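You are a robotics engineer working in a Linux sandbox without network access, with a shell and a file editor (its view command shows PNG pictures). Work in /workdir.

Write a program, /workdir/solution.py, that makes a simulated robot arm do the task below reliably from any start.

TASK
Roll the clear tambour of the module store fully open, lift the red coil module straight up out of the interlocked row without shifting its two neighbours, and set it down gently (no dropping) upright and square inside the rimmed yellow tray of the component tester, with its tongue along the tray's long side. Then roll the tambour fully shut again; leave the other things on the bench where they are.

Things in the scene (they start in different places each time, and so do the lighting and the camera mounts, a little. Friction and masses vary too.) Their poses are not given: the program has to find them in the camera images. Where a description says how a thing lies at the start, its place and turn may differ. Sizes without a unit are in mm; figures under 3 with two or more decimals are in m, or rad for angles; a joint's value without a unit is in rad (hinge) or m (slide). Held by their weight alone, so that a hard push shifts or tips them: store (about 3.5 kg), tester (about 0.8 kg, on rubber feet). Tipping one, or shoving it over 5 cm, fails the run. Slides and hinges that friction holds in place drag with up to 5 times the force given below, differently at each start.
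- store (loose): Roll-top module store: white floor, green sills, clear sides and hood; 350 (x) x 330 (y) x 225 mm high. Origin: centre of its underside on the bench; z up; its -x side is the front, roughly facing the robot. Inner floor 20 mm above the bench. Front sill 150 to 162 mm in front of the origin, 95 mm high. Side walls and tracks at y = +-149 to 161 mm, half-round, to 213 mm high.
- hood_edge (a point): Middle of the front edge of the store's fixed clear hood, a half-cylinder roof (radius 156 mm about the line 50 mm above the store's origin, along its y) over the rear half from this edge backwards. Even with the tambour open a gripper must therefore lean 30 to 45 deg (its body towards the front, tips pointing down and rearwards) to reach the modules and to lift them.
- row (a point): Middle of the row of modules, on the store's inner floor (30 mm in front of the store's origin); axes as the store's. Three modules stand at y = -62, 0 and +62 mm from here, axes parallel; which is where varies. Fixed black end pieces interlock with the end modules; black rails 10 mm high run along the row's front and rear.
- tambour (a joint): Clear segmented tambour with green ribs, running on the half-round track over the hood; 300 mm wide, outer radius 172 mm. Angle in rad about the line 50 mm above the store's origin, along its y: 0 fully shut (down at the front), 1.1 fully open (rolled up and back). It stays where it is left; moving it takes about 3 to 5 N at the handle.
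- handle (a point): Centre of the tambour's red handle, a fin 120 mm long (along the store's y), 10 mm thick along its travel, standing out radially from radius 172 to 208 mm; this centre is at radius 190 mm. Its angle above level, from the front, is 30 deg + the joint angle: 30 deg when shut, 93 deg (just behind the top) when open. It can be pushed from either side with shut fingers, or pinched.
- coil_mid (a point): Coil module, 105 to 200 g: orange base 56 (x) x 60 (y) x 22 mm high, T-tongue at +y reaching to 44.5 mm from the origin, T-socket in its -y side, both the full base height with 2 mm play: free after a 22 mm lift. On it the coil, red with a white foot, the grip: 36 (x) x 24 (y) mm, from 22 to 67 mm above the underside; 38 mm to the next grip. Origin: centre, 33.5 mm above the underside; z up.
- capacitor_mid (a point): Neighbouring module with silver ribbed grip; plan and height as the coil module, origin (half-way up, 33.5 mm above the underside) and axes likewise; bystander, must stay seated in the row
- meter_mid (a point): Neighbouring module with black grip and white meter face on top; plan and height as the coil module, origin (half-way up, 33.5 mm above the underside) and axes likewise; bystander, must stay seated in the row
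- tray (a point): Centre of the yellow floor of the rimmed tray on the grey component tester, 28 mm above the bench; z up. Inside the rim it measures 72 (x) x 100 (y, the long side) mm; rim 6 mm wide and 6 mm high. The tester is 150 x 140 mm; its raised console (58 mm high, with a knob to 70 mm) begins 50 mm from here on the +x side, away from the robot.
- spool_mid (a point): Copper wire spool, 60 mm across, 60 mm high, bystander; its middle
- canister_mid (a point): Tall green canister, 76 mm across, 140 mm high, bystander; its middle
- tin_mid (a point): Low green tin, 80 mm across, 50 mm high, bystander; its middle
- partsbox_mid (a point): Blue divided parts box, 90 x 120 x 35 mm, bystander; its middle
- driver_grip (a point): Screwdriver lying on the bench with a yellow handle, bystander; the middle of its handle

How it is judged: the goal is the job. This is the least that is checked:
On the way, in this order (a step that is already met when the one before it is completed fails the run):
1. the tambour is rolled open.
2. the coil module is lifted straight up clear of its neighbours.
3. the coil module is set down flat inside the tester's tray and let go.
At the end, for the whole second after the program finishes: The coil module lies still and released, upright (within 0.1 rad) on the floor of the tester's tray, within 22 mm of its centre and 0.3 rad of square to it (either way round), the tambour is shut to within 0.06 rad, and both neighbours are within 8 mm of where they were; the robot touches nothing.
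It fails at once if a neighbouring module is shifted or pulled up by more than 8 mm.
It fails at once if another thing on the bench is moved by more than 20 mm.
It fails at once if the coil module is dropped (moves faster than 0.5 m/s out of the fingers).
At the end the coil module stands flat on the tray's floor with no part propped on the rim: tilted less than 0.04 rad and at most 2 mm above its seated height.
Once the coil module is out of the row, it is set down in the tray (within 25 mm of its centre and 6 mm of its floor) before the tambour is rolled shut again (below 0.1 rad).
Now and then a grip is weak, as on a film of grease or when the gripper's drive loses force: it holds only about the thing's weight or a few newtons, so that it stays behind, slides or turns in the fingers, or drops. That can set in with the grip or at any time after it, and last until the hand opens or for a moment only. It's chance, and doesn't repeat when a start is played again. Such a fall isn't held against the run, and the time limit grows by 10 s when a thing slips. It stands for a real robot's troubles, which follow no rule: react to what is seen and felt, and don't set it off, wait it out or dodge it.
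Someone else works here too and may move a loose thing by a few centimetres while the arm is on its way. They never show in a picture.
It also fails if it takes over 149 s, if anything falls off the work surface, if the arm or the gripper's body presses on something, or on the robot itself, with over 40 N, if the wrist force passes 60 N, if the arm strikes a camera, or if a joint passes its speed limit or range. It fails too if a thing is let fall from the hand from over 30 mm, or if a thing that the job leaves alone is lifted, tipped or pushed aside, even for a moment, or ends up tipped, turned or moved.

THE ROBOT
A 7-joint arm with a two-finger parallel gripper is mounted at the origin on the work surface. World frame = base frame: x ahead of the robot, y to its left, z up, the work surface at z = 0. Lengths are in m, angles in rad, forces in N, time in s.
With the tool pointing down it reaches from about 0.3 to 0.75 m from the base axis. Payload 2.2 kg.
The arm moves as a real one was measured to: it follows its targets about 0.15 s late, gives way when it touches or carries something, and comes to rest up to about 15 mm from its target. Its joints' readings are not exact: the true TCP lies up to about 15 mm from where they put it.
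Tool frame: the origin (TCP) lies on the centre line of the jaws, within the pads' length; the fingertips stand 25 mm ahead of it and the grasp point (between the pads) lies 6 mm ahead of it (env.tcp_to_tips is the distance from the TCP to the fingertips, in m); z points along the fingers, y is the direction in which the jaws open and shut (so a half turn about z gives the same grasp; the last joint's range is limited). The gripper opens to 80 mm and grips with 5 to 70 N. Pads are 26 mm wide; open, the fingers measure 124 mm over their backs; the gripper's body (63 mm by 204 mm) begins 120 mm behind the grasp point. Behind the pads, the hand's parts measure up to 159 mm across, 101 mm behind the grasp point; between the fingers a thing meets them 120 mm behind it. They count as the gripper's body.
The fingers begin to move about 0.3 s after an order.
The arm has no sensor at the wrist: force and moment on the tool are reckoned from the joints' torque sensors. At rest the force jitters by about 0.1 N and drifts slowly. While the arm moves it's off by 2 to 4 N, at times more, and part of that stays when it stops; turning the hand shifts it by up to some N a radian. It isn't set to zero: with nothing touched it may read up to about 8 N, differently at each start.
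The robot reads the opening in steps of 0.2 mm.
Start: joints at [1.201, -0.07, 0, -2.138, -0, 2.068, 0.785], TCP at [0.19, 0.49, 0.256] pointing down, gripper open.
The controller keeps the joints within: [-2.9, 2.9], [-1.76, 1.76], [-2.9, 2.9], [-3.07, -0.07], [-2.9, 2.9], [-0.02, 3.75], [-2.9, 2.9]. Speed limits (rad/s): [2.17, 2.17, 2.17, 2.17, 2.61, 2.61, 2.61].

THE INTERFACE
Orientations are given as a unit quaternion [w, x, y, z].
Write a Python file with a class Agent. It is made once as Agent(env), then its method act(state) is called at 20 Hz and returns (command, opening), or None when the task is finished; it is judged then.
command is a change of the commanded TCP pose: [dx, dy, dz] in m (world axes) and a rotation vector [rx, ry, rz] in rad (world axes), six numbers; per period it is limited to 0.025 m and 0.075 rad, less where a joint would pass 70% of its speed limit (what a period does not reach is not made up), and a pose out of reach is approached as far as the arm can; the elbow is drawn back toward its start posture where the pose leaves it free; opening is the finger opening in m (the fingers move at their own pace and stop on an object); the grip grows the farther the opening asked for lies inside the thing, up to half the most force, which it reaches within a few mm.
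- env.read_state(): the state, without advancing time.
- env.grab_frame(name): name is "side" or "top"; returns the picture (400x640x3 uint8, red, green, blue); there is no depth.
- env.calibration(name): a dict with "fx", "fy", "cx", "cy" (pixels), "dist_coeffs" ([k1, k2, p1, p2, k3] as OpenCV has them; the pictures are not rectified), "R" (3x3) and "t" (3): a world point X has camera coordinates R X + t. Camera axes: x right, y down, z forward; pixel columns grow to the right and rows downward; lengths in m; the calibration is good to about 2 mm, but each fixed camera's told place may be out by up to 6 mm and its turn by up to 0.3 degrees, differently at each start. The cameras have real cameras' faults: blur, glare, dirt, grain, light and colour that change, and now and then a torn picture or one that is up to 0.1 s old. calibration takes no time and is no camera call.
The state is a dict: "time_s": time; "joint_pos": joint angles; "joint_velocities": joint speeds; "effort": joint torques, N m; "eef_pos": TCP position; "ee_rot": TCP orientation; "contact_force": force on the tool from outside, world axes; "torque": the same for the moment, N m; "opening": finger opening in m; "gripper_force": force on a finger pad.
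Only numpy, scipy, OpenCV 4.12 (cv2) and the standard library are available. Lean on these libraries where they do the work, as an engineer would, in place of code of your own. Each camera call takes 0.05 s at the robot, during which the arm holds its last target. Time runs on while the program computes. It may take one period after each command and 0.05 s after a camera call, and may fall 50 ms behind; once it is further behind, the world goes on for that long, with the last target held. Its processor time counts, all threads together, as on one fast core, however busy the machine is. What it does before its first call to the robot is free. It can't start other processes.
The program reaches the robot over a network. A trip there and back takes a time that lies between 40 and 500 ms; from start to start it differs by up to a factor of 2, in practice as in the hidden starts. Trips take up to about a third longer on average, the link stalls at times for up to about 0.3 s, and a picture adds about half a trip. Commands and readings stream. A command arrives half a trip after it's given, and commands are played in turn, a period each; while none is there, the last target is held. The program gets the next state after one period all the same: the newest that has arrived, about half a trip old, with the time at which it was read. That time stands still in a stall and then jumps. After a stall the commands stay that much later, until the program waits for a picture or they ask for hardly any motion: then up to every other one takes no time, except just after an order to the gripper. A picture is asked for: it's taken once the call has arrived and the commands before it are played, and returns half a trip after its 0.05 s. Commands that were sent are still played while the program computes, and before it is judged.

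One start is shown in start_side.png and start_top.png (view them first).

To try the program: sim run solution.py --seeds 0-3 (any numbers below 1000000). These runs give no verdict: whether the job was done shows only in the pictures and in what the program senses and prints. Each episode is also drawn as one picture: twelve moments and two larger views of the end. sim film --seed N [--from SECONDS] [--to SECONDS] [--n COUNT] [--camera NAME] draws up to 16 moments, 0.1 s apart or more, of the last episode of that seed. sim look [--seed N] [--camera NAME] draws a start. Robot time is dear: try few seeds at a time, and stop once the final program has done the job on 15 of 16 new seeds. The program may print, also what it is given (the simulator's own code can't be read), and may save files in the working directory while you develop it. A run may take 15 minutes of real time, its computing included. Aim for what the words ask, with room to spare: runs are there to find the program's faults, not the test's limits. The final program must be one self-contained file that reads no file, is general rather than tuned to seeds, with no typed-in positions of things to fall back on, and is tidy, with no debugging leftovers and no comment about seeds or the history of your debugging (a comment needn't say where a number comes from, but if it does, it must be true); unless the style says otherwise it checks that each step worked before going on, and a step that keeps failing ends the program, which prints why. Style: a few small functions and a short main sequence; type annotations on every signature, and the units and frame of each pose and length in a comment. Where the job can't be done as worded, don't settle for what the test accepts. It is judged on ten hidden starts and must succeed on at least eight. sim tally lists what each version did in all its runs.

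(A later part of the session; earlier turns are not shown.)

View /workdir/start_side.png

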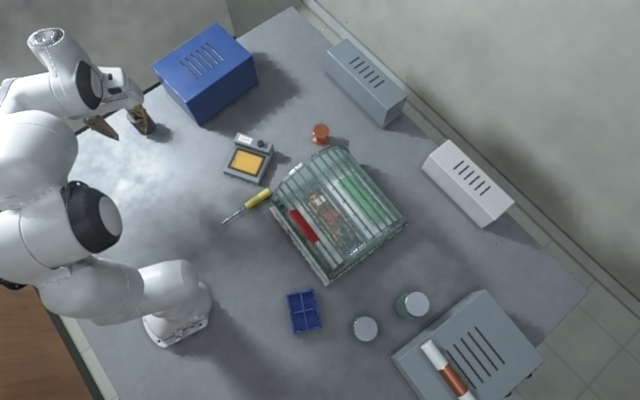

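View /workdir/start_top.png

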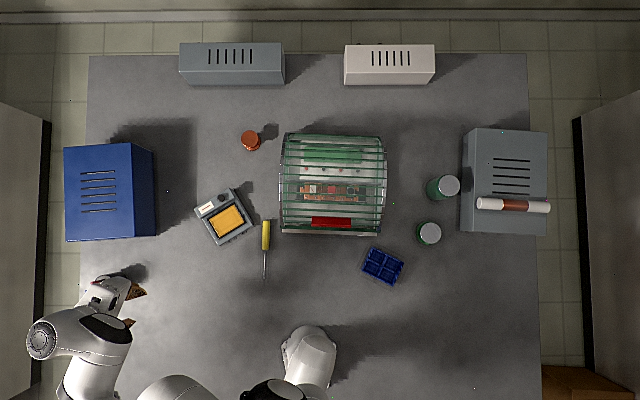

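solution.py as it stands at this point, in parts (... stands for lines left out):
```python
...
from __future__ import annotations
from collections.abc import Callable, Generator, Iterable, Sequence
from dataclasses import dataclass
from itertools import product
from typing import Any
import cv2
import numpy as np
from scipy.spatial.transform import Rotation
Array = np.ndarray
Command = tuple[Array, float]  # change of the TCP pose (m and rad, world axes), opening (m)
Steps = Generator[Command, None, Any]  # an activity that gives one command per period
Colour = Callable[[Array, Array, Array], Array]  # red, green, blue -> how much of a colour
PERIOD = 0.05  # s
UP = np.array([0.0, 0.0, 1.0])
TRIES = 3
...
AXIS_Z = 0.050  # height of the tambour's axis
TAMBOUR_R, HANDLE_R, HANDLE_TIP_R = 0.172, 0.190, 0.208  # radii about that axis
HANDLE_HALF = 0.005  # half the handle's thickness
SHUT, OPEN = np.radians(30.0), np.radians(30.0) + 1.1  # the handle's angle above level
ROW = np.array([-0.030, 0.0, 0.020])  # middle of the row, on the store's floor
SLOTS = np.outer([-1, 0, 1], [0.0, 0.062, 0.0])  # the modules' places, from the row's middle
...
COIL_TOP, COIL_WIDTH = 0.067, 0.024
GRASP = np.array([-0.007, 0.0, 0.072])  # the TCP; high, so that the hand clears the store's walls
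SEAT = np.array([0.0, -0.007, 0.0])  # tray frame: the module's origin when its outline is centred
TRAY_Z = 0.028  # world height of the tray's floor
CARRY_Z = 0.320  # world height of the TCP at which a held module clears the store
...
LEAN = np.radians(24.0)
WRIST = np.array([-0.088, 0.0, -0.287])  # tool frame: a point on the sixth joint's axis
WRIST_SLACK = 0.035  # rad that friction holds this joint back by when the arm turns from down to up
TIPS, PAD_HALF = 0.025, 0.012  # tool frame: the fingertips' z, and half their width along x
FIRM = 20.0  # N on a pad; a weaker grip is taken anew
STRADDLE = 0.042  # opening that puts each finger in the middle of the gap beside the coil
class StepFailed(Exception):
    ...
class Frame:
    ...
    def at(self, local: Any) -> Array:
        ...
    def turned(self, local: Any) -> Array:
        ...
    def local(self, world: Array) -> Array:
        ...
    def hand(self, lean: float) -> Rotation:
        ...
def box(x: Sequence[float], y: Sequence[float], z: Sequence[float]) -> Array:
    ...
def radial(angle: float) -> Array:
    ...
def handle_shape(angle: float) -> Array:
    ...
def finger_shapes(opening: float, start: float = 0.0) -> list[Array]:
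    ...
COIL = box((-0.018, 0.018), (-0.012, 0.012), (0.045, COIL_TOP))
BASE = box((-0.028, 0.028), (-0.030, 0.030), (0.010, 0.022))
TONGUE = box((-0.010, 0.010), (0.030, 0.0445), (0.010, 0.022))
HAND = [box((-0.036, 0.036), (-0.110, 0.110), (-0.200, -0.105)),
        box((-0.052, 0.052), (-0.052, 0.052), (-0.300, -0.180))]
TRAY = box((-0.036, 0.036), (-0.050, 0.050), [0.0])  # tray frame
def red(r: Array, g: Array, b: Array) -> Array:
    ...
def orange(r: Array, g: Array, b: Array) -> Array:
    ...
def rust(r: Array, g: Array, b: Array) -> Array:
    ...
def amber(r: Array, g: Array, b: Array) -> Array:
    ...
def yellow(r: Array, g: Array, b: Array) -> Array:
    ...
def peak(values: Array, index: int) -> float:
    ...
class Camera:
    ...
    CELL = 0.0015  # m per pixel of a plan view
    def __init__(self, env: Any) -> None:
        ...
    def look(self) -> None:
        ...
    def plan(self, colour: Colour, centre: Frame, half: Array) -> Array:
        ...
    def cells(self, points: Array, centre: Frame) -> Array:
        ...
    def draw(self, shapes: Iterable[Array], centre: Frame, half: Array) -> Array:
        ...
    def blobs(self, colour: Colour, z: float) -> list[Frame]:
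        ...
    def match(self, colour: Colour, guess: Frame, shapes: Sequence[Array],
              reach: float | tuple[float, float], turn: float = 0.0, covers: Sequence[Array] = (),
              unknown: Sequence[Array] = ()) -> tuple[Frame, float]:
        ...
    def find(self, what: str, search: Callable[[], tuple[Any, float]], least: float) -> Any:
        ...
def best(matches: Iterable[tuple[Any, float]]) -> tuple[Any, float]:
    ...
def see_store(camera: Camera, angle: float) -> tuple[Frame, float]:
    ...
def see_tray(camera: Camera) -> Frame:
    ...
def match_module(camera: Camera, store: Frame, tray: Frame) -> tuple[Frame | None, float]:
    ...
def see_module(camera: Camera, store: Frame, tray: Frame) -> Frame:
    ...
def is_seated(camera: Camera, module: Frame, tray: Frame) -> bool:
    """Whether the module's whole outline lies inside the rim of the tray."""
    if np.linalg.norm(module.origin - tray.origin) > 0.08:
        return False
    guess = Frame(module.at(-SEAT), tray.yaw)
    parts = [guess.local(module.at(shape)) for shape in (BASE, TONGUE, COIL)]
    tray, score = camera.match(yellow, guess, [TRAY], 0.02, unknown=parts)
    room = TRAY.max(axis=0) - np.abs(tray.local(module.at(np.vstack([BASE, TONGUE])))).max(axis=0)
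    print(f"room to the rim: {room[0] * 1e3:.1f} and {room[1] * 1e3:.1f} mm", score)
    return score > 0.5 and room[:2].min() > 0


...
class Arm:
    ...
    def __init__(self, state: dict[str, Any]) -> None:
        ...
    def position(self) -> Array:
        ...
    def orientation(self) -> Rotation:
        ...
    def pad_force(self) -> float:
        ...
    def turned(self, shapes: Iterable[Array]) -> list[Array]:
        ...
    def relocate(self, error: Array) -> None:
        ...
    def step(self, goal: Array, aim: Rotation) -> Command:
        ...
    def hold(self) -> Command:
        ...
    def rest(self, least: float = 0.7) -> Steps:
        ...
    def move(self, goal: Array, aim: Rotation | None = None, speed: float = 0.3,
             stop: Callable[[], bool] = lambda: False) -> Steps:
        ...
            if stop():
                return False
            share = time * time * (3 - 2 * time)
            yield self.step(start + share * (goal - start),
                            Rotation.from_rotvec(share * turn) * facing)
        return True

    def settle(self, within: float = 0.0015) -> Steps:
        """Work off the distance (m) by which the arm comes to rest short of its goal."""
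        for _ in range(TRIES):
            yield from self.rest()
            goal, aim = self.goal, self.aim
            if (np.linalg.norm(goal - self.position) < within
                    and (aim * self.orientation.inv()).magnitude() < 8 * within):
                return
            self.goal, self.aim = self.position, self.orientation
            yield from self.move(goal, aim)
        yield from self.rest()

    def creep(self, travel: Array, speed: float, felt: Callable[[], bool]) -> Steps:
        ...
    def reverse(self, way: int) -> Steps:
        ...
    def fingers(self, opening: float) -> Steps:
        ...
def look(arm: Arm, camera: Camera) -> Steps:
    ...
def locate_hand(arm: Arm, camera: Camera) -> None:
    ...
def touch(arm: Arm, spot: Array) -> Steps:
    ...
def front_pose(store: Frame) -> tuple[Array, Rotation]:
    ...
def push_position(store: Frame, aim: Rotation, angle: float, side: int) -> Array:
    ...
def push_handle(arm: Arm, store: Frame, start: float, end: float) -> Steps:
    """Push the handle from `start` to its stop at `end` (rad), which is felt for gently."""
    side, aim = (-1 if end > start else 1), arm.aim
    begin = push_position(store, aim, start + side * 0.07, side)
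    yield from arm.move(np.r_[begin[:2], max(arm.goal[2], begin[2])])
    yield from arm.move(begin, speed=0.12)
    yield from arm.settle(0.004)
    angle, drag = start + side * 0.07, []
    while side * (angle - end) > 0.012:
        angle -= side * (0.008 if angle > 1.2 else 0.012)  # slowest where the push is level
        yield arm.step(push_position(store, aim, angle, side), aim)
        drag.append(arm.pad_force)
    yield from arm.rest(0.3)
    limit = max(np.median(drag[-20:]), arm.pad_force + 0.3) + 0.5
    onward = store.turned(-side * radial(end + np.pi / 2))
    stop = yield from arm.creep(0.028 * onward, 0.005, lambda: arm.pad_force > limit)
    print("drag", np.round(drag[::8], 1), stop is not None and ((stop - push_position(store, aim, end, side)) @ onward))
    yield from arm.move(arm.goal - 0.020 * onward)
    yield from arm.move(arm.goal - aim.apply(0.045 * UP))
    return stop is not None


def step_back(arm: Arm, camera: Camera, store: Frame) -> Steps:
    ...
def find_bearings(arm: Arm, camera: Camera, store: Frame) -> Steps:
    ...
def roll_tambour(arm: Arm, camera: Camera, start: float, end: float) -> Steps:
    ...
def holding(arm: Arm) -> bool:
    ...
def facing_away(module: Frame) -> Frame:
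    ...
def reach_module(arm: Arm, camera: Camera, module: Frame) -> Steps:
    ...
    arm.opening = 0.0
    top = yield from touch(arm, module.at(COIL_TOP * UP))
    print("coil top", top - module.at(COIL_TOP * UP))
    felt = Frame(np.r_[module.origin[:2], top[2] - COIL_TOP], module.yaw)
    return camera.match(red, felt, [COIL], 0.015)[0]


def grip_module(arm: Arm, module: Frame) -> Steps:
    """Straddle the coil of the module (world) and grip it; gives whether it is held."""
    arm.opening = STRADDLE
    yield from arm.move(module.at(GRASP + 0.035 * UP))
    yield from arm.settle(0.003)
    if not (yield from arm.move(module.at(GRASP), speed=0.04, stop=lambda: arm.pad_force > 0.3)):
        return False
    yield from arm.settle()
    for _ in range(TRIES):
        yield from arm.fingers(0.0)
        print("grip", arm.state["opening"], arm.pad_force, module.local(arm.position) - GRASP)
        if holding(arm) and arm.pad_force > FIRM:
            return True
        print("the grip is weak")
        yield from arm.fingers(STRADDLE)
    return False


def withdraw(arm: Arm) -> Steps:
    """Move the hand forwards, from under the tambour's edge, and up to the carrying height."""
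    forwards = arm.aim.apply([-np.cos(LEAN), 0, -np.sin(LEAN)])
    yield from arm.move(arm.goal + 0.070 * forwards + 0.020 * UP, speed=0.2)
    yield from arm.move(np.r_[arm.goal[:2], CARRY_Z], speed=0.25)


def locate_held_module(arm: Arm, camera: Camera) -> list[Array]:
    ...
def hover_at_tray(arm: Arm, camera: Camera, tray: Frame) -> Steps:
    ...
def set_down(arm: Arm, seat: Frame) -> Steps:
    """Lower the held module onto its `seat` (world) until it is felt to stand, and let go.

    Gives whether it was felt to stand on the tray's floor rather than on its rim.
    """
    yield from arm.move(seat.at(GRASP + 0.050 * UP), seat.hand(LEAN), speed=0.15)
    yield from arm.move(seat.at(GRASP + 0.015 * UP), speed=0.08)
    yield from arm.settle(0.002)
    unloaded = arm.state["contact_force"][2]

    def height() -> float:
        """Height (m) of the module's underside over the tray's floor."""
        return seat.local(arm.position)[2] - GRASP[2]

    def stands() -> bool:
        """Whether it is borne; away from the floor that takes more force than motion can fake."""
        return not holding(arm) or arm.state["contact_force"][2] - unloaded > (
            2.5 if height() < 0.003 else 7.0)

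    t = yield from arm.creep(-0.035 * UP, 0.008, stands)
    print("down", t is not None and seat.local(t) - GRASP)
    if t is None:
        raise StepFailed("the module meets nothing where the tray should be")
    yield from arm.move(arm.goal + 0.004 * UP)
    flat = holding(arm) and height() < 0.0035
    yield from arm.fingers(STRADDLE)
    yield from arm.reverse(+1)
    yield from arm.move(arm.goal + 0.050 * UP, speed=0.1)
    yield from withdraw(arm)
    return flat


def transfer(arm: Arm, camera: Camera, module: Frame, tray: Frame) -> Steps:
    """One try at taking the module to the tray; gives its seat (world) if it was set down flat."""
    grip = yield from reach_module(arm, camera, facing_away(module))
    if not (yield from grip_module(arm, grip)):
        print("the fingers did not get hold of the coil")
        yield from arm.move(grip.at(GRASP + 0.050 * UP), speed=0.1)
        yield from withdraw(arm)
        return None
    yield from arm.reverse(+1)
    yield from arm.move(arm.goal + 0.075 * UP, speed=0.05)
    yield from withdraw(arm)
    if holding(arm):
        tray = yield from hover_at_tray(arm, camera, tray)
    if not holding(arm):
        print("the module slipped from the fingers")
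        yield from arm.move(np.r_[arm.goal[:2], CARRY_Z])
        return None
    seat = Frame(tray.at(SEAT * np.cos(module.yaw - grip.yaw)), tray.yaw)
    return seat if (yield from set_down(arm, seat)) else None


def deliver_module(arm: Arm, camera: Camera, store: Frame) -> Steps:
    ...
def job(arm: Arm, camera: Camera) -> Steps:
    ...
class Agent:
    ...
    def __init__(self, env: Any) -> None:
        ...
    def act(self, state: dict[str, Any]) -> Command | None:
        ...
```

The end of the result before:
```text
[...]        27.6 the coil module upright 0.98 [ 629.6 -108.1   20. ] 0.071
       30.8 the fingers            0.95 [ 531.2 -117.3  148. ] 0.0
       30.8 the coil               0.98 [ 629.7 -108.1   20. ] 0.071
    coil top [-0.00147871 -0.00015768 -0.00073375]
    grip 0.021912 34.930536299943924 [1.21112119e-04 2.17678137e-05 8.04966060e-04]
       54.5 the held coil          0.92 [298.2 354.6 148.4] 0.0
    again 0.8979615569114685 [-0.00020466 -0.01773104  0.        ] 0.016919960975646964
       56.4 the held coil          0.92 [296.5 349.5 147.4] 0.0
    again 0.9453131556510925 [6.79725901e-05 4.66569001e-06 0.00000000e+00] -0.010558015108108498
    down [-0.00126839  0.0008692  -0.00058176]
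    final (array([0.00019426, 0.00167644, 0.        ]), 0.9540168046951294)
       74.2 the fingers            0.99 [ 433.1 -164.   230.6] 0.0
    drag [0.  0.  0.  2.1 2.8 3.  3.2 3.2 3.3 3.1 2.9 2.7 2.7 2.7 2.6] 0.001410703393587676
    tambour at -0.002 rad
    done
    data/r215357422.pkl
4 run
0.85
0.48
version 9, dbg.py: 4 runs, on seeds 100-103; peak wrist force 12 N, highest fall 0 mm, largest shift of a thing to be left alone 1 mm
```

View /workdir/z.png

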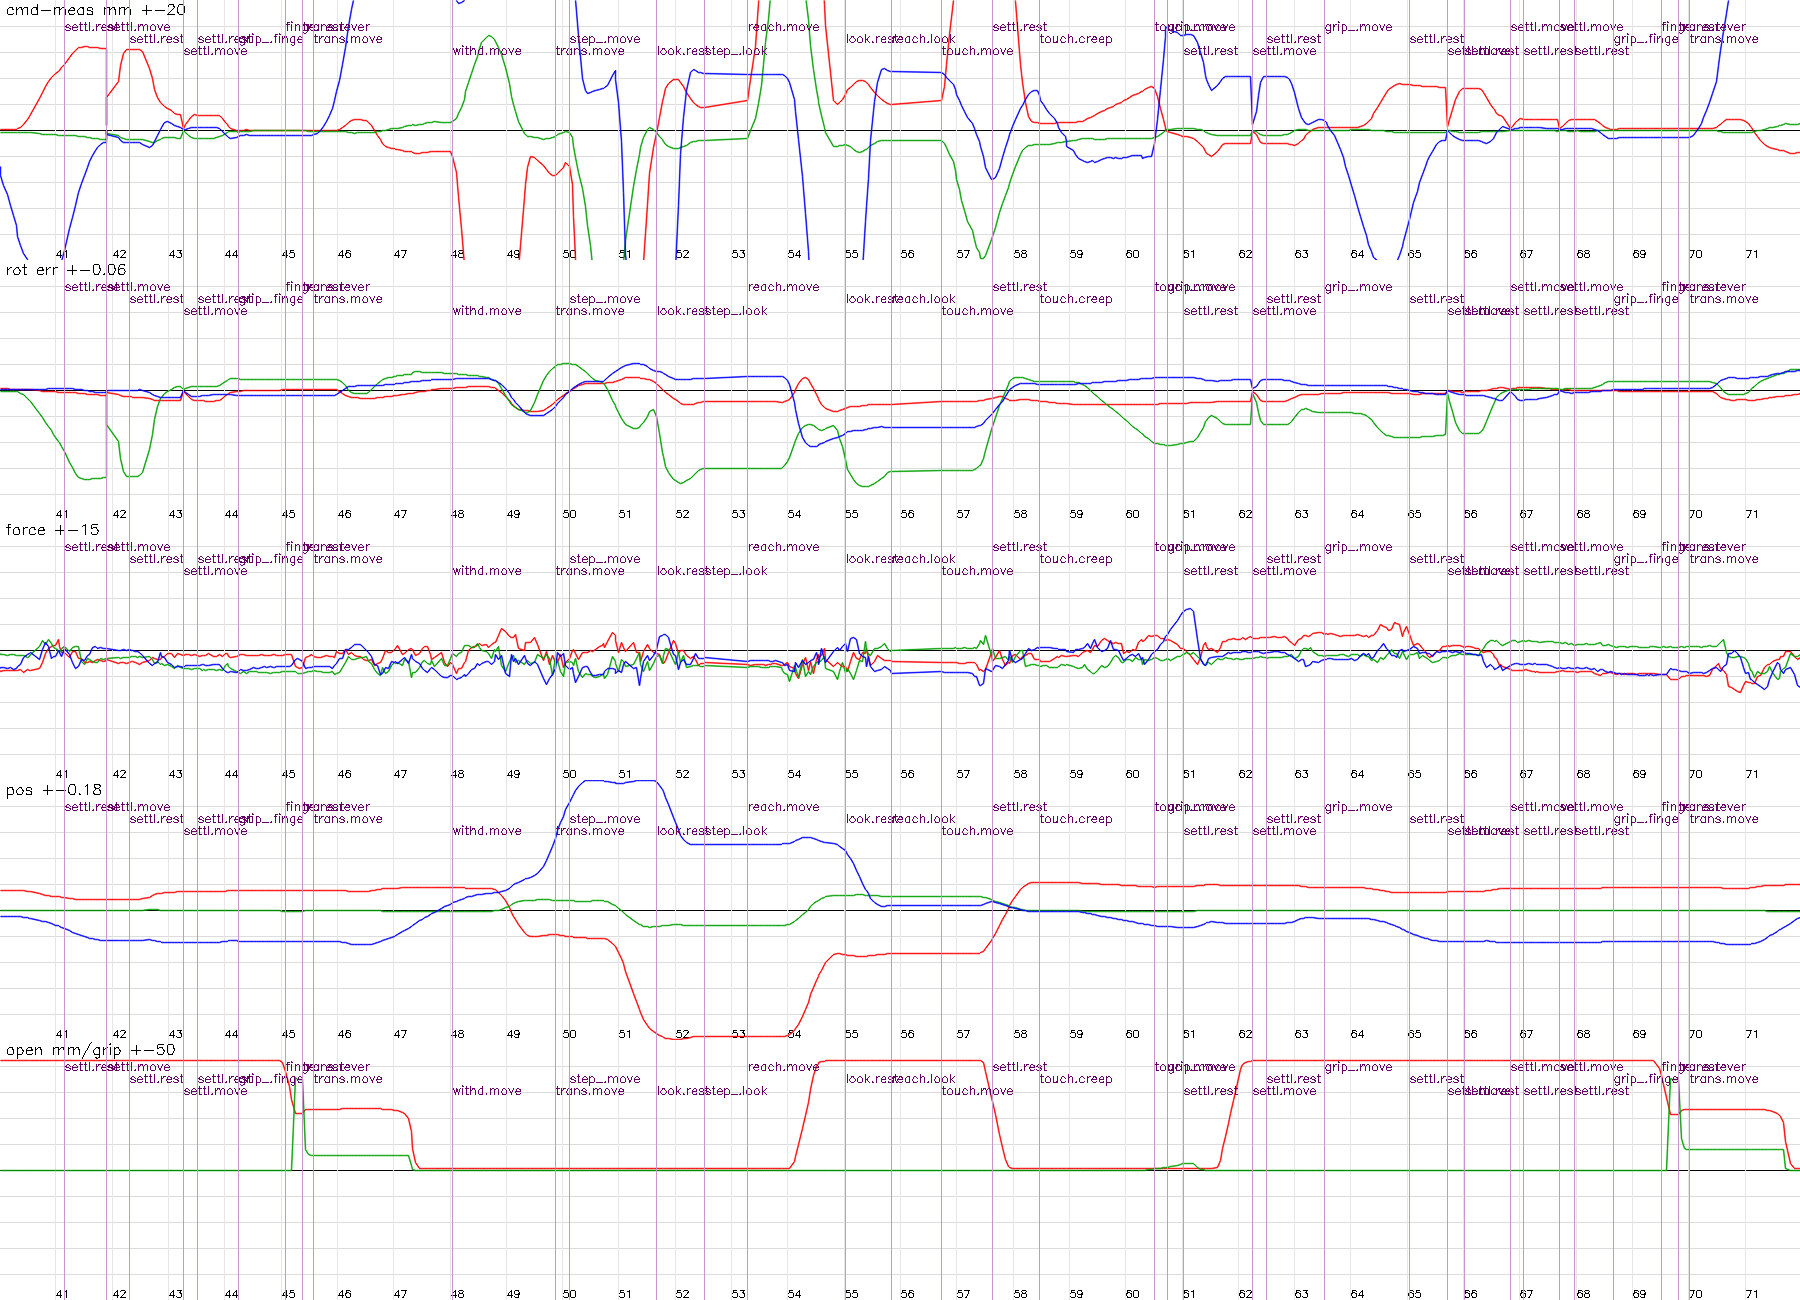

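```bash
cd /workdir; python3 - <<'E'
s=open('solution.py').read()
def rep(a,b):
    global s
    assert s.count(a)==1,(a,s.count(a));s=s.replace(a,b)
def cut(a,b,new):
    global s
    i=s.index(a);j=s.index(b,i);s=s[:i]+new+s[j:]
cut("def grip_module","def withdraw",'''def lift_module(arm: Arm, module: Frame) -> Steps:
    """Straddle the coil of the module (world), grip it and lift it straight up.

    A grip that is felt to weaken before the module has risen is taken anew.
    """
    grasp = module.at(GRASP)
    arm.opening = STRADDLE
    yield from arm.move(grasp + 0.035 * UP)
    yield from arm.settle(0.003)
    if (yield from arm.move(grasp, speed=0.04, stop=lambda: arm.pad_force > 0.3)):
        for _ in range(TRIES + 1):
            yield from arm.settle(0.0015)
            yield from arm.fingers(0.0)
            yield from arm.reverse(+1)
            if (yield from arm.move(grasp + 0.075 * UP, speed=0.05, stop=lambda: (
                    arm.pad_force < FIRM and arm.position[2] < grasp[2] + 0.004))):
                return
            print("the grip is weak: gripping again")
            yield from arm.reverse(-1)
            yield from arm.move(grasp, speed=0.05)
            yield from arm.fingers(STRADDLE)
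    yield from arm.move(grasp + 0.060 * UP, speed=0.1)


''')
cut("    if not (yield from grip_module","    if holding(arm):\n        tray","""    yield from lift_module(arm, grip)
    yield from withdraw(arm)
""")
rep("the module slipped from the fingers","the module is not in the fingers: looking for it")
rep("def settle(self, within: float = 0.0015)","def settle(self, within: float)")
import re
cut('    print("drag"',"    yield from arm.move(arm.goal - 0.020","")
s=re.sub(r'\n *(if seat: )?print\("(again|coil top|down|final)".*','',s)
rep('''    t = yield from arm.creep(-0.035 * UP, 0.008, stands)
    if t is None:''','''    if (yield from arm.creep(-0.035 * UP, 0.008, stands)) is None:''')
cut('    print(f"room to',"    return score > 0.5","")
open('solution.py','w').write(s)
E
cat solution.py
```

```text
"""Open the module store, move the coil module to the tester's tray, and shut the store.

Lengths are in m, angles in rad and forces in N. "World" is the robot's base frame as the top
camera sees it: the arm's readings are tied to it on the spot, by sight (x, y) and by touch (z).
"""
from __future__ import annotations

from collections.abc import Callable, Generator, Iterable, Sequence
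from dataclasses import dataclass
from itertools import product
from typing import Any

import cv2
import numpy as np
from scipy.spatial.transform import Rotation

Array = np.ndarray
Command = tuple[Array, float]  # change of the TCP pose (m and rad, world axes), opening (m)
Steps = Generator[Command, None, Any]  # an activity that gives one command per period
Colour = Callable[[Array, Array, Array], Array]  # red, green, blue -> how much of a colour

PERIOD = 0.05  # s
UP = np.array([0.0, 0.0, 1.0])
TRIES = 3

# Store frame: origin on the bench under the store's middle, x towards its rear.
AXIS_Z = 0.050  # height of the tambour's axis
TAMBOUR_R, HANDLE_R, HANDLE_TIP_R = 0.172, 0.190, 0.208  # radii about that axis
HANDLE_HALF = 0.005  # half the handle's thickness
SHUT, OPEN = np.radians(30.0), np.radians(30.0) + 1.1  # the handle's angle above level
ROW = np.array([-0.030, 0.0, 0.020])  # middle of the row, on the store's floor
SLOTS = np.outer([-1, 0, 1], [0.0, 0.062, 0.0])  # the modules' places, from the row's middle

# Module frame: origin under the middle of its base, y towards its tongue.
COIL_TOP, COIL_WIDTH = 0.067, 0.024
GRASP = np.array([-0.007, 0.0, 0.072])  # the TCP; high, so that the hand clears the store's walls
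SEAT = np.array([0.0, -0.007, 0.0])  # tray frame: the module's origin when its outline is centred

TRAY_Z = 0.028  # world height of the tray's floor
CARRY_Z = 0.320  # world height of the TCP at which a held module clears the store
# The hand's lean from the vertical: enough to pass under the open tambour's edge, and little
# enough to keep the arm off the singularity that it meets here when the hand leans 30 deg or more.
LEAN = np.radians(24.0)
WRIST = np.array([-0.088, 0.0, -0.287])  # tool frame: a point on the sixth joint's axis
WRIST_SLACK = 0.035  # rad that friction holds this joint back by when the arm turns from down to up
TIPS, PAD_HALF = 0.025, 0.012  # tool frame: the fingertips' z, and half their width along x
FIRM = 20.0  # N on a pad; a weaker grip is taken anew
STRADDLE = 0.042  # opening that puts each finger in the middle of the gap beside the coil


class StepFailed(Exception):
    """A step of the job could not be done."""


@dataclass(frozen=True)
class Frame:
    """An upright frame: its origin (m, world) and its turn about z (rad)."""

    origin: Array
    yaw: float

    def at(self, local: Any) -> Array:
        """World position (m) of one or more points given in this frame (m)."""
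        return self.origin + self.turned(local)

    def turned(self, local: Any) -> Array:
        """One or more vectors of this frame, along the world's axes."""
        return Rotation.from_euler("z", self.yaw).apply(local)

    def local(self, world: Array) -> Array:
        """Position in this frame (m) of a world point (m)."""
        return Rotation.from_euler("z", -self.yaw).apply(world - self.origin)

    def hand(self, lean: float) -> Rotation:
        """Tool orientation (world): jaws along y, tips down and leaning (rad) towards +x."""
        return Rotation.from_euler("xyz", [np.pi, -lean, self.yaw])


# ---------------------------------------------------------------- shapes and colours


def box(x: Sequence[float], y: Sequence[float], z: Sequence[float]) -> Array:
    """Corners of a box, from its bounds (m) along each axis."""
    return np.array(list(product(x, y, z)))


def radial(angle: float) -> Array:
    """Unit vector (store frame) from the tambour's axis, `angle` (rad) above the front."""
    return np.array([-np.cos(angle), 0.0, np.sin(angle)])


def handle_shape(angle: float) -> Array:
    """Corners (m, store axes) of the handle about its centre, at its `angle` (rad)."""
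    fin = box((-0.018, 0.018), (-0.060, 0.060), (-HANDLE_HALF, HANDLE_HALF))
    return Rotation.from_euler("y", angle).apply(fin)


def finger_shapes(opening: float, start: float = 0.0) -> list[Array]:
    """Corners (m, tool frame) of the two wedge fingers, from `start` (m) behind the tips."""
    profile = [(0.0, 0.0015), (0.02, 0.011), (0.04, 0.021), (0.06, 0.028), (0.10, 0.037)]
    return [
        np.vstack([
            box((-PAD_HALF, PAD_HALF), side * (opening / 2 + np.array([0, thick])), [TIPS - back])
            for back, thick in profile if back >= start
        ])
        for side in (-1, 1)
    ]


# Corners in m: the module's parts in the module frame, the gripper's body and the wrist in the tool frame.
COIL = box((-0.018, 0.018), (-0.012, 0.012), (0.045, COIL_TOP))
BASE = box((-0.028, 0.028), (-0.030, 0.030), (0.010, 0.022))
TONGUE = box((-0.010, 0.010), (0.030, 0.0445), (0.010, 0.022))
HAND = [box((-0.036, 0.036), (-0.110, 0.110), (-0.200, -0.105)),
        box((-0.052, 0.052), (-0.052, 0.052), (-0.300, -0.180))]
TRAY = box((-0.036, 0.036), (-0.050, 0.050), [0.0])  # tray frame


def red(r: Array, g: Array, b: Array) -> Array:
    """The handle and the coil, but nothing orange."""
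    return (r - g - 2 * np.maximum(g - b, 0)) / (r + 40)


def orange(r: Array, g: Array, b: Array) -> Array:
    """The fingers and the modules' bases, against grey, white, green or black."""
    return np.minimum((r - b) / (r + 40), 0.35)


def rust(r: Array, g: Array, b: Array) -> Array:
    """The whole coil module, orange and red, but not the yellow tray."""
    return np.minimum((r - g - 0.4 * np.abs(g - b)) / (r + 40), 0.2)


def amber(r: Array, g: Array, b: Array) -> Array:
    """The fingers, which glare can turn almost grey, but nothing red or lemon yellow."""
    return np.minimum(2 * np.minimum(r - g - 0.1 * (g - b), g - b) / (r + 40), 0.18)


def yellow(r: Array, g: Array, b: Array) -> Array:
    """The tray's floor."""
    return np.minimum((np.minimum(r, g) - b) / (g + 40), 0.25)


# ---------------------------------------------------------------- seeing


def peak(values: Array, index: int) -> float:
    """Position of the maximum at `index`, refined by a parabola through its neighbours."""
    if not 0 < index < len(values) - 1:
        return float(index)
    before, best, after = values[index - 1:index + 2]
    return index + 0.5 * (before - after) / min(before - 2 * best + after, -1e-9)


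class Camera:
    """The top camera: finds coloured shapes of known size and height in its latest picture."""

    CELL = 0.0015  # m per pixel of a plan view

    def __init__(self, env: Any) -> None:
        self.env = env
        cal = env.calibration("top")
        self.matrix = np.array([[cal["fx"], 0, cal["cx"]], [0, cal["fy"], cal["cy"]], [0, 0, 1]])
        self.distortion = np.asarray(cal["dist_coeffs"])
        self.rotation, self.shift = np.asarray(cal["R"]), np.asarray(cal["t"])
        self.place = -self.rotation.T @ self.shift  # m, world
        self.picture = np.zeros(0)

    def look(self) -> None:
        """Take a picture, and balance its colours on the grey bench."""
        picture = self.env.grab_frame("top").astype(np.float32)
        grey = np.median(picture[80:320:4, 160:480:4].reshape(-1, 3), axis=0)
        self.picture = picture * (grey.mean() / grey)

    def plan(self, colour: Colour, centre: Frame, half: Array) -> Array:
        """A colour on the level plane through `centre`, `half` cells to each side along x, y."""
        corner = centre.at([*(-half * self.CELL), 0])
        axes = centre.turned(np.eye(3)[:2]).T * self.CELL
        to_camera = np.c_[self.rotation @ axes, self.rotation @ corner + self.shift]
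        maps = cv2.initUndistortRectifyMap(
            self.matrix, self.distortion, np.linalg.inv(to_camera), np.eye(3),
            tuple((2 * half + 1).tolist()), cv2.CV_32FC1)
        view = cv2.GaussianBlur(cv2.remap(self.picture, *maps, cv2.INTER_LINEAR), (0, 0), 0.8)
        return np.maximum(colour(*cv2.split(view)), 0)

    def cells(self, points: Array, centre: Frame) -> Array:
        """Where world points (m) appear in a plan view, in cells from its `centre`."""
        rays = points - self.place
        hits = self.place + rays * (centre.origin[2] - self.place[2]) / rays[:, 2:]
        return centre.local(hits)[:, :2] / self.CELL

    def draw(self, shapes: Iterable[Array], centre: Frame, half: Array) -> Array:
        """Plan view of convex shapes (corners in m, world): 1 inside them, 0 outside."""
        canvas = np.zeros(2 * half[::-1] + 1, np.uint8)
        for shape in shapes:
            hull = cv2.convexHull(np.rint((self.cells(shape, centre) + half) * 16).astype(np.int32))
            cv2.fillConvexPoly(canvas, hull, 255, cv2.LINE_AA, 4)
        return canvas.astype(np.float32) / 255

    def blobs(self, colour: Colour, z: float) -> list[Frame]:
        """Largest patches of a colour within reach, taken at height z; y is their long side."""
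        area, half = Frame(np.array([0.55, 0.0, z]), 0.0), np.array([220, 340])
        view = cv2.GaussianBlur(self.plan(colour, area, half), (0, 0), 2)
        outlines, _ = cv2.findContours(
            (view > 0.3 * view.max()).astype(np.uint8), cv2.RETR_EXTERNAL, cv2.CHAIN_APPROX_SIMPLE)
        found = []
        for outline in sorted(outlines, key=cv2.contourArea, reverse=True)[:3]:
            middle, (along, across), degrees = cv2.minAreaRect(outline)
            yaw = np.radians((degrees + 90 * (along > across) + 90) % 180 - 90)
            found.append(Frame(area.at([*((middle - half) * self.CELL), 0]), yaw))
        return found

    def match(self, colour: Colour, guess: Frame, shapes: Sequence[Array],
              reach: float | tuple[float, float], turn: float = 0.0, covers: Sequence[Array] = (),
              unknown: Sequence[Array] = ()) -> tuple[Frame, float]:
        """Best pose (world) of coloured shapes, and its correlation with the picture.

        The search spans `reach` (m) and `turn` (rad) about `guess`. The shapes, the `covers`
        that hide them and the `unknown` parts that are left out are in m, in the sought frame.
        """
        extent = np.abs(self.cells(guess.at(np.vstack(shapes)), guess)).max(axis=0)
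        half = (extent + np.sin(turn) * extent[::-1]).astype(int) + 10
        span = (np.asarray(reach) / self.CELL).astype(int)
        view = self.plan(colour, guess, half + span)
        turns = np.linspace(-turn, turn, 2 * int(np.ceil(turn / 0.04)) + 1)
        fits = []
        for yaw in guess.yaw + turns:
            shown, covered, ignored = (
                self.draw(map(Frame(guess.origin, yaw).at, group), guess, half)
                for group in (shapes, covers, unknown))
            template = cv2.GaussianBlur(shown * (1 - covered), (0, 0), 1.3)
            weight = cv2.dilate(shown, np.ones((13, 13))) * (1 - ignored)
            fit = cv2.matchTemplate(view, template, cv2.TM_CCOEFF_NORMED, mask=weight)
            fits.append(np.where(np.abs(fit) <= 1, fit, 0))
        scores = np.array(fits)
        k, row, col = np.unravel_index(scores.argmax(), scores.shape)
        offset = (np.array([peak(scores[k, row], col), peak(scores[k, :, col], row)]) - span)
        yaw = guess.yaw + np.interp(peak(scores.max(axis=(1, 2)), k), range(len(turns)), turns)
        return Frame(guess.at([*(offset * self.CELL), 0]), yaw), float(scores.max())

    def find(self, what: str, search: Callable[[], tuple[Any, float]], least: float) -> Any:
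        """Result of a search that scores at least `least`, in a new picture if need be."""
        for _ in range(TRIES + 1):
            result, score = search()
            if score >= least:
                return result
            self.look()
        raise StepFailed(f"cannot see {what} (match {score:.2f})")


def best(matches: Iterable[tuple[Any, float]]) -> tuple[Any, float]:
    """The match with the highest score."""
    return max(matches, key=lambda match: match[1], default=(None, 0.0))


def see_store(camera: Camera, angle: float) -> tuple[Frame, float]:
    """The store's frame (world) and its handle's angle (rad), which is roughly `angle`."""
    centre = AXIS_Z * UP + HANDLE_R * radial(angle)
    handle = camera.find("the tambour's handle", lambda: best(
        camera.match(red, blob, [handle_shape(angle)], 0.01, 0.08)
        for blob in camera.blobs(red, centre[2])), 0.75)
    bases = [BASE + slot for slot in SLOTS] + [TONGUE + SLOTS[-1]]
    row = camera.find("the row of modules", lambda: camera.match(
        orange, Frame(handle.at(ROW - centre), handle.yaw), bases, (0.05, 0.002),
        unknown=[COIL + slot for slot in SLOTS]), 0.35)
    store = Frame(row.at(-ROW), handle.yaw)
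    # The handle's centre lies where the camera's ray to it meets its circle about the axis.
    angles = np.linspace(SHUT - 0.2, OPEN + 0.2, 500)
    circle = store.at([AXIS_Z * UP + HANDLE_R * radial(a) for a in angles])
    return store, float(angles[np.abs(camera.cells(circle, handle)[:, 0]).argmin()])


def see_tray(camera: Camera) -> Frame:
    """The tray's frame (world), with x pointing away from the robot."""
    return camera.find("the tester's tray", lambda: best(
        camera.match(yellow, blob, [TRAY], 0.015, 0.12)
        for blob in camera.blobs(yellow, TRAY_Z)), 0.8)


def match_module(camera: Camera, store: Frame, tray: Frame) -> tuple[Frame | None, float]:
    """Best pose (world) of the upright coil module, wherever it stands, and its score."""
    in_row = best(camera.match(red, Frame(store.at(ROW + slot), store.yaw), [COIL], 0.008)
                  for slot in SLOTS)
    if in_row[1] > 0.7:
        return in_row
    matches = [in_row]
    for blob in camera.blobs(red, TRAY_Z + COIL_TOP):
        x, y, _ = store.local(blob.origin)
        if x > 0 and abs(y) < 0.15:
            continue  # the handle, or out of reach under the hood
        floor = ROW[2] if x > -0.15 and abs(y) < 0.15 else 0.0
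        if np.linalg.norm(tray.local(blob.origin)[:2]) < 0.09:
            floor = TRAY_Z
        for side in (-1, 1):
            guess = Frame(np.r_[blob.origin[:2], floor], blob.yaw + side * np.pi / 2)
            module, score = camera.match(rust, guess, [BASE, TONGUE, COIL], 0.015, 0.6)
            matches.append((module, (score + camera.match(red, module, [COIL], 0.004)[1]) / 2))
    return best(matches)


def see_module(camera: Camera, store: Frame, tray: Frame) -> Frame:
    """The coil module's frame (world)."""
    return camera.find("the coil module upright", lambda: match_module(camera, store, tray), 0.65)


def is_seated(camera: Camera, module: Frame, tray: Frame) -> bool:
    """Whether the module's whole outline lies inside the rim of the tray."""
    if np.linalg.norm(module.origin - tray.origin) > 0.08:
        return False
    guess = Frame(module.at(-SEAT), tray.yaw)
    parts = [guess.local(module.at(shape)) for shape in (BASE, TONGUE, COIL)]
< truncated lines 312-396 >
...ation.inv()).magnitude() < 8 * within):
                return
            self.goal, self.aim = self.position, self.orientation
            yield from self.move(goal, aim)
        yield from self.rest()

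    def creep(self, travel: Array, speed: float, felt: Callable[[], bool]) -> Steps:
        """Go along `travel` (m, world) until something is `felt`; gives the TCP there, or None."""
        count = int(np.linalg.norm(travel) / (speed * PERIOD))
        for _ in range(count):
            if felt():
                return self.position
            yield self.step(self.goal + travel / count, self.aim)
        return None

    def reverse(self, way: int) -> Steps:
        """Take up the wrist's slack before going up (+1) after down, or down (-1) after up."""
        turn = self.aim.apply([0, -way * WRIST_SLACK, 0])
        for _ in range(4):
            yield np.r_[np.cross(turn, -self.aim.apply(WRIST)), turn] / 4, self.opening

    def fingers(self, opening: float) -> Steps:
        """Order an opening (m), and wait until the fingers have got there or met something."""
        gap = abs(self.state["opening"] - opening)
        self.opening = opening
        for _ in range(50):
            if abs(self.state["opening"] - opening) < max(gap - 0.003, 0.002):
                break
            yield self.hold()
        yield from self.rest(0.3)


def look(arm: Arm, camera: Camera) -> Steps:
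    """Take a picture of the arm at rest, and get the arm's readings of that moment."""
    yield from arm.rest(0.4)
    camera.look()
    yield arm.hold()


def locate_hand(arm: Arm, camera: Camera) -> None:
    """Correct the arm's x and y by where the picture shows its fingers."""
    fingers, hand = arm.turned(finger_shapes(arm.state["opening"])), arm.turned(HAND)
    seen = camera.find("the fingers", lambda: camera.match(
        amber, Frame(arm.position, 0.0), fingers, 0.025, unknown=hand), 0.6)
    arm.relocate(seen.origin - arm.position)


def touch(arm: Arm, spot: Array) -> Steps:
    """Feel from above for a surface near `spot`; gives the point touched (both m, world)."""
    tip = arm.aim.apply([-PAD_HALF, 0, TIPS])  # the lower corner of the shut fingertips
    above = spot - tip + 0.024 * UP
    yield from arm.move(above, speed=0.2)
    yield from arm.settle(0.008)
    touched = yield from arm.creep(-0.065 * UP, 0.014, lambda: arm.pad_force > 0.2)
    if touched is None:
        raise StepFailed("the fingers touched nothing where a surface should be")
    yield from arm.move(touched + 0.015 * UP)
    return touched + tip


# ---------------------------------------------------------------- the tambour


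def front_pose(store: Frame) -> tuple[Array, Rotation]:
    """TCP pose (m, world) before the store that hides nothing, leaning as far as reach allows."""
    position = store.at([-0.225, 0.0, 0.235])
    return position, store.hand(np.interp(np.hypot(*position[:2]), [0.32, 0.38], [0.21, LEAN]))


def push_position(store: Frame, aim: Rotation, angle: float, side: int) -> Array:
    """TCP (m, world) with the shut fingers on the handle's front (side -1) or rear (+1) face.

    The fingers' depth on the handle changes on the way, so that their friction takes from the
    sideways push on the store, which slides easily, or presses it down.
    """
    depths = [0.030, 0.015, 0.020] if side < 0 else [0.021, 0.020, 0.012]
    depth = np.interp(angle, [SHUT, 1.2, OPEN], depths)
    face, outwards = store.turned([side * radial(angle + np.pi / 2), radial(angle)])
    edge = store.at(AXIS_Z * UP) + HANDLE_TIP_R * outwards + HANDLE_HALF * face
    pointing = aim.apply(UP)
    corner = edge + depth * (pointing if pointing @ face > 0 else -outwards)
    return corner + aim.apply([side * PAD_HALF, 0, -TIPS])


def push_handle(arm: Arm, store: Frame, start: float, end: float) -> Steps:
    """Push the handle from `start` to its stop at `end` (rad), which is felt for gently."""
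    side, aim = (-1 if end > start else 1), arm.aim
    begin = push_position(store, aim, start + side * 0.07, side)
    yield from arm.move(np.r_[begin[:2], max(arm.goal[2], begin[2])])
    yield from arm.move(begin, speed=0.12)
    yield from arm.settle(0.004)
    angle, drag = start + side * 0.07, []
    while side * (angle - end) > 0.012:
        angle -= side * (0.008 if angle > 1.2 else 0.012)  # slowest where the push is level
        yield arm.step(push_position(store, aim, angle, side), aim)
        drag.append(arm.pad_force)
    yield from arm.rest(0.3)
    limit = max(np.median(drag[-20:]), arm.pad_force + 0.3) + 0.5
    onward = store.turned(-side * radial(end + np.pi / 2))
    stop = yield from arm.creep(0.028 * onward, 0.005, lambda: arm.pad_force > limit)
    yield from arm.move(arm.goal - 0.020 * onward)
    yield from arm.move(arm.goal - aim.apply(0.045 * UP))
    return stop is not None


def step_back(arm: Arm, camera: Camera, store: Frame) -> Steps:
    """Stand before the store with shut fingers, and take a picture."""
    position, aim = front_pose(store)
    arm.opening = 0.0
    yield from arm.move(np.r_[position[:2], max(arm.goal[2], position[2])], aim)
    yield from arm.move(position)
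    yield from look(arm, camera)


def find_bearings(arm: Arm, camera: Camera, store: Frame) -> Steps:
    """Tie the arm's readings to the world, feeling its height on top of the tambour."""
    top = AXIS_Z + TAMBOUR_R
    yield from arm.move(np.r_[arm.goal[:2], top + 0.065])
    yield from arm.move(store.at([-0.01, 0, top + 0.075]), store.hand(LEAN), speed=0.4)
    touched = yield from touch(arm, store.at(top * UP))
    arm.relocate((top - touched[2]) * UP)
    yield from step_back(arm, camera, store)
    locate_hand(arm, camera)
    # The tambour is round: it is lower where the fingers came down beside its top.
    beside = see_store(camera, SHUT)[0].local(touched + arm.bias)[0]
    arm.relocate(-beside**2 / (2 * TAMBOUR_R) * UP)


def roll_tambour(arm: Arm, camera: Camera, start: float, end: float) -> Steps:
    """Roll the tambour from about `start` to `end` (rad) and check it; gives the store."""
    store, angle = see_store(camera, start)
    for _ in range(TRIES):
        locate_hand(arm, camera)
        if end < angle:
            yield from arm.move(arm.goal + 0.075 * UP)
        stop_felt = yield from push_handle(arm, store, angle, end)
        yield from step_back(arm, camera, store)
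        store, angle = see_store(camera, end)
        print(f"tambour at {angle - SHUT:.3f} rad")
        short = (end - angle) * np.sign(end - start)
        if short < (0.06 if stop_felt else 0.02):
            return store
    raise StepFailed(f"the tambour stays at {angle - SHUT:.2f} rad")


# ---------------------------------------------------------------- the module


def holding(arm: Arm) -> bool:
    """Whether the coil is between the fingers."""
    return abs(arm.state["opening"] - COIL_WIDTH) < 0.005


def facing_away(module: Frame) -> Frame:
    """The module's frame (world), turned by half a turn if its x points at the robot."""
    bearing = np.arctan2(module.origin[1], module.origin[0])
    return Frame(module.origin, bearing + (module.yaw - bearing + np.pi / 2) % np.pi - np.pi / 2)


def reach_module(arm: Arm, camera: Camera, module: Frame) -> Steps:
    """Come up to the module from the front; gives its frame (world) as seen and felt there."""
    doorway = module.at([-0.095, 0, 0.130])
    arm.opening = STRADDLE
    if np.linalg.norm((doorway - arm.goal)[:2]) > 0.15:
        yield from arm.move(np.r_[arm.goal[:2], CARRY_Z])
    yield from arm.move(np.r_[doorway[:2], arm.goal[2]], module.hand(LEAN))
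    yield from arm.move(doorway, speed=0.2)
    yield from look(arm, camera)
    locate_hand(arm, camera)
    module = camera.find("the coil", lambda: camera.match(red, module, [COIL], 0.045), 0.65)
    arm.opening = 0.0
    top = yield from touch(arm, module.at(COIL_TOP * UP))
    felt = Frame(np.r_[module.origin[:2], top[2] - COIL_TOP], module.yaw)
    return camera.match(red, felt, [COIL], 0.015)[0]


def lift_module(arm: Arm, module: Frame) -> Steps:
    """Straddle the coil of the module (world), grip it and lift it straight up.

    A grip that is felt to weaken before the module has risen is taken anew.
    """
    grasp = module.at(GRASP)
    arm.opening = STRADDLE
    yield from arm.move(grasp + 0.035 * UP)
    yield from arm.settle(0.003)
    if (yield from arm.move(grasp, speed=0.04, stop=lambda: arm.pad_force > 0.3)):
        for _ in range(TRIES + 1):
            yield from arm.settle(0.0015)
            yield from arm.fingers(0.0)
            yield from arm.reverse(+1)
            if (yield from arm.move(grasp + 0.075 * UP, speed=0.05, stop=lambda: (
                    arm.pad_force < FIRM and arm.position[2] < grasp[2] + 0.004))):
                return
            print("the grip is weak: gripping again")
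            yield from arm.reverse(-1)
            yield from arm.move(grasp, speed=0.05)
            yield from arm.fingers(STRADDLE)
    yield from arm.move(grasp + 0.060 * UP, speed=0.1)


def withdraw(arm: Arm) -> Steps:
    """Move the hand forwards, from under the tambour's edge, and up to the carrying height."""
    forwards = arm.aim.apply([-np.cos(LEAN), 0, -np.sin(LEAN)])
    yield from arm.move(arm.goal + 0.070 * forwards + 0.020 * UP, speed=0.2)
    yield from arm.move(np.r_[arm.goal[:2], CARRY_Z], speed=0.25)


def locate_held_module(arm: Arm, camera: Camera) -> list[Array]:
    """Correct the arm's x and y by the coil it holds; gives hand and module (m, world)."""
    to_tool = Frame(np.zeros(3), 0.0).hand(LEAN).inv()
    module = arm.turned(to_tool.apply(shape - GRASP) for shape in (COIL, BASE, TONGUE))
    fingers, hand = arm.turned(finger_shapes(COIL_WIDTH, 0.02)), arm.turned(HAND)
    seen = camera.find("the held coil", lambda: camera.match(
        red, Frame(arm.position, 0.0), module[:1], 0.022, covers=fingers, unknown=hand), 0.6)
    arm.relocate(seen.origin - arm.position)
    return [seen.at(shape) for shape in module + fingers + hand]


def hover_at_tray(arm: Arm, camera: Camera, tray: Frame) -> Steps:
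    """Bring the held module just before the tray; gives the tray (world) as it is now."""
    lookout = arm.goal
    yield from arm.reverse(-1)
    for _ in range(TRIES + 1):
        short = np.clip(np.hypot(*tray.origin[:2]) - 0.44, 0.04, 0.08)
        hover = tray.at(GRASP + [-short, 0, 0.050])
        yield from arm.move(np.r_[hover[:2], arm.goal[2]], tray.hand(LEAN))
        yield from arm.move(hover, speed=0.2, stop=lambda: not holding(arm))
        # Far from the camera the wrist would hide the coil, unless the hand leans further.
        ray = tray.local(hover) - tray.local(camera.place)
        yield from arm.move(hover, tray.hand(max(LEAN, np.arctan2(ray[0], -ray[2]) + 0.32)))
        yield from look(arm, camera)
        if not holding(arm):
            return tray
        hidden = [tray.local(shape) for shape in locate_held_module(arm, camera)]
        seen, score = camera.match(yellow, tray, [TRAY], 0.06, 0.12, unknown=hidden)
        if score < 0.7:
            yield from arm.move(np.r_[arm.goal[:2], CARRY_Z])
            yield from arm.move(lookout)
            yield from look(arm, camera)
            seen = see_tray(camera)
        elif np.linalg.norm(seen.origin - tray.origin) < 0.004 and abs(seen.yaw - tray.yaw) < 0.05:
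            return seen
        tray = seen
    raise StepFailed("the tray is never where it was seen")


def set_down(arm: Arm, seat: Frame) -> Steps:
    """Lower the held module onto its `seat` (world) until it is felt to stand, and let go.

    Gives whether it was felt to stand on the tray's floor rather than on its rim.
    """
    yield from arm.move(seat.at(GRASP + 0.050 * UP), seat.hand(LEAN), speed=0.15)
    yield from arm.move(seat.at(GRASP + 0.015 * UP), speed=0.08)
    yield from arm.settle(0.002)
    unloaded = arm.state["contact_force"][2]

    def height() -> float:
        """Height (m) of the module's underside over the tray's floor."""
        return seat.local(arm.position)[2] - GRASP[2]

    def stands() -> bool:
        """Whether it is borne; away from the floor that takes more force than motion can fake."""
        return not holding(arm) or arm.state["contact_force"][2] - unloaded > (
            2.5 if height() < 0.003 else 7.0)

    if (yield from arm.creep(-0.035 * UP, 0.008, stands)) is None:
        raise StepFailed("the module meets nothing where the tray should be")
    yield from arm.move(arm.goal + 0.004 * UP)
    flat = holding(arm) and height() < 0.0035
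    yield from arm.fingers(STRADDLE)
    yield from arm.reverse(+1)
    yield from arm.move(arm.goal + 0.050 * UP, speed=0.1)
    yield from withdraw(arm)
    return flat


def transfer(arm: Arm, camera: Camera, module: Frame, tray: Frame) -> Steps:
    """One try at taking the module to the tray; gives its seat (world) if it was set down flat."""
    grip = yield from reach_module(arm, camera, facing_away(module))
    yield from lift_module(arm, grip)
    yield from withdraw(arm)
    if holding(arm):
        tray = yield from hover_at_tray(arm, camera, tray)
    if not holding(arm):
        print("the module is not in the fingers: looking for it")
        yield from arm.move(np.r_[arm.goal[:2], CARRY_Z])
        return None
    seat = Frame(tray.at(SEAT * np.cos(module.yaw - grip.yaw)), tray.yaw)
    return seat if (yield from set_down(arm, seat)) else None


def deliver_module(arm: Arm, camera: Camera, store: Frame) -> Steps:
    """Take the module to the tray, from wherever it is, until it is seen to sit there."""
    tray = see_tray(camera)
    module = see_module(camera, store, tray)
    for _ in range(TRIES):
        seat = yield from transfer(arm, camera, module, tray)
        yield from step_back(arm, camera, store)
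        if seat and camera.match(red, seat, [COIL], 0.008)[1] > 0.7:
            return
        module = see_module(camera, store, tray)
        if is_seated(camera, module, tray):
            return
    raise StepFailed("the coil module is still not seated in the tray")


def job(arm: Arm, camera: Camera) -> Steps:
    """The whole task."""
    camera.look()
    store, _ = see_store(camera, SHUT)
    yield from find_bearings(arm, camera, store)
    store = yield from roll_tambour(arm, camera, SHUT, OPEN)
    yield from deliver_module(arm, camera, store)
    yield from roll_tambour(arm, camera, OPEN, SHUT)
    print("done")


class Agent:
    """Plays the job's commands, one per period."""

    def __init__(self, env: Any) -> None:
        self.arm = Arm(env.read_state())
        self.steps = job(self.arm, Camera(env))

    def act(self, state: dict[str, Any]) -> Command | None:
        """The next command, or None when the job is done or given up."""
        self.arm.state = state
        try:
            return next(self.steps, None)
        except StepFailed as reason:
            print(f"stopped: {reason}")
            return None
```

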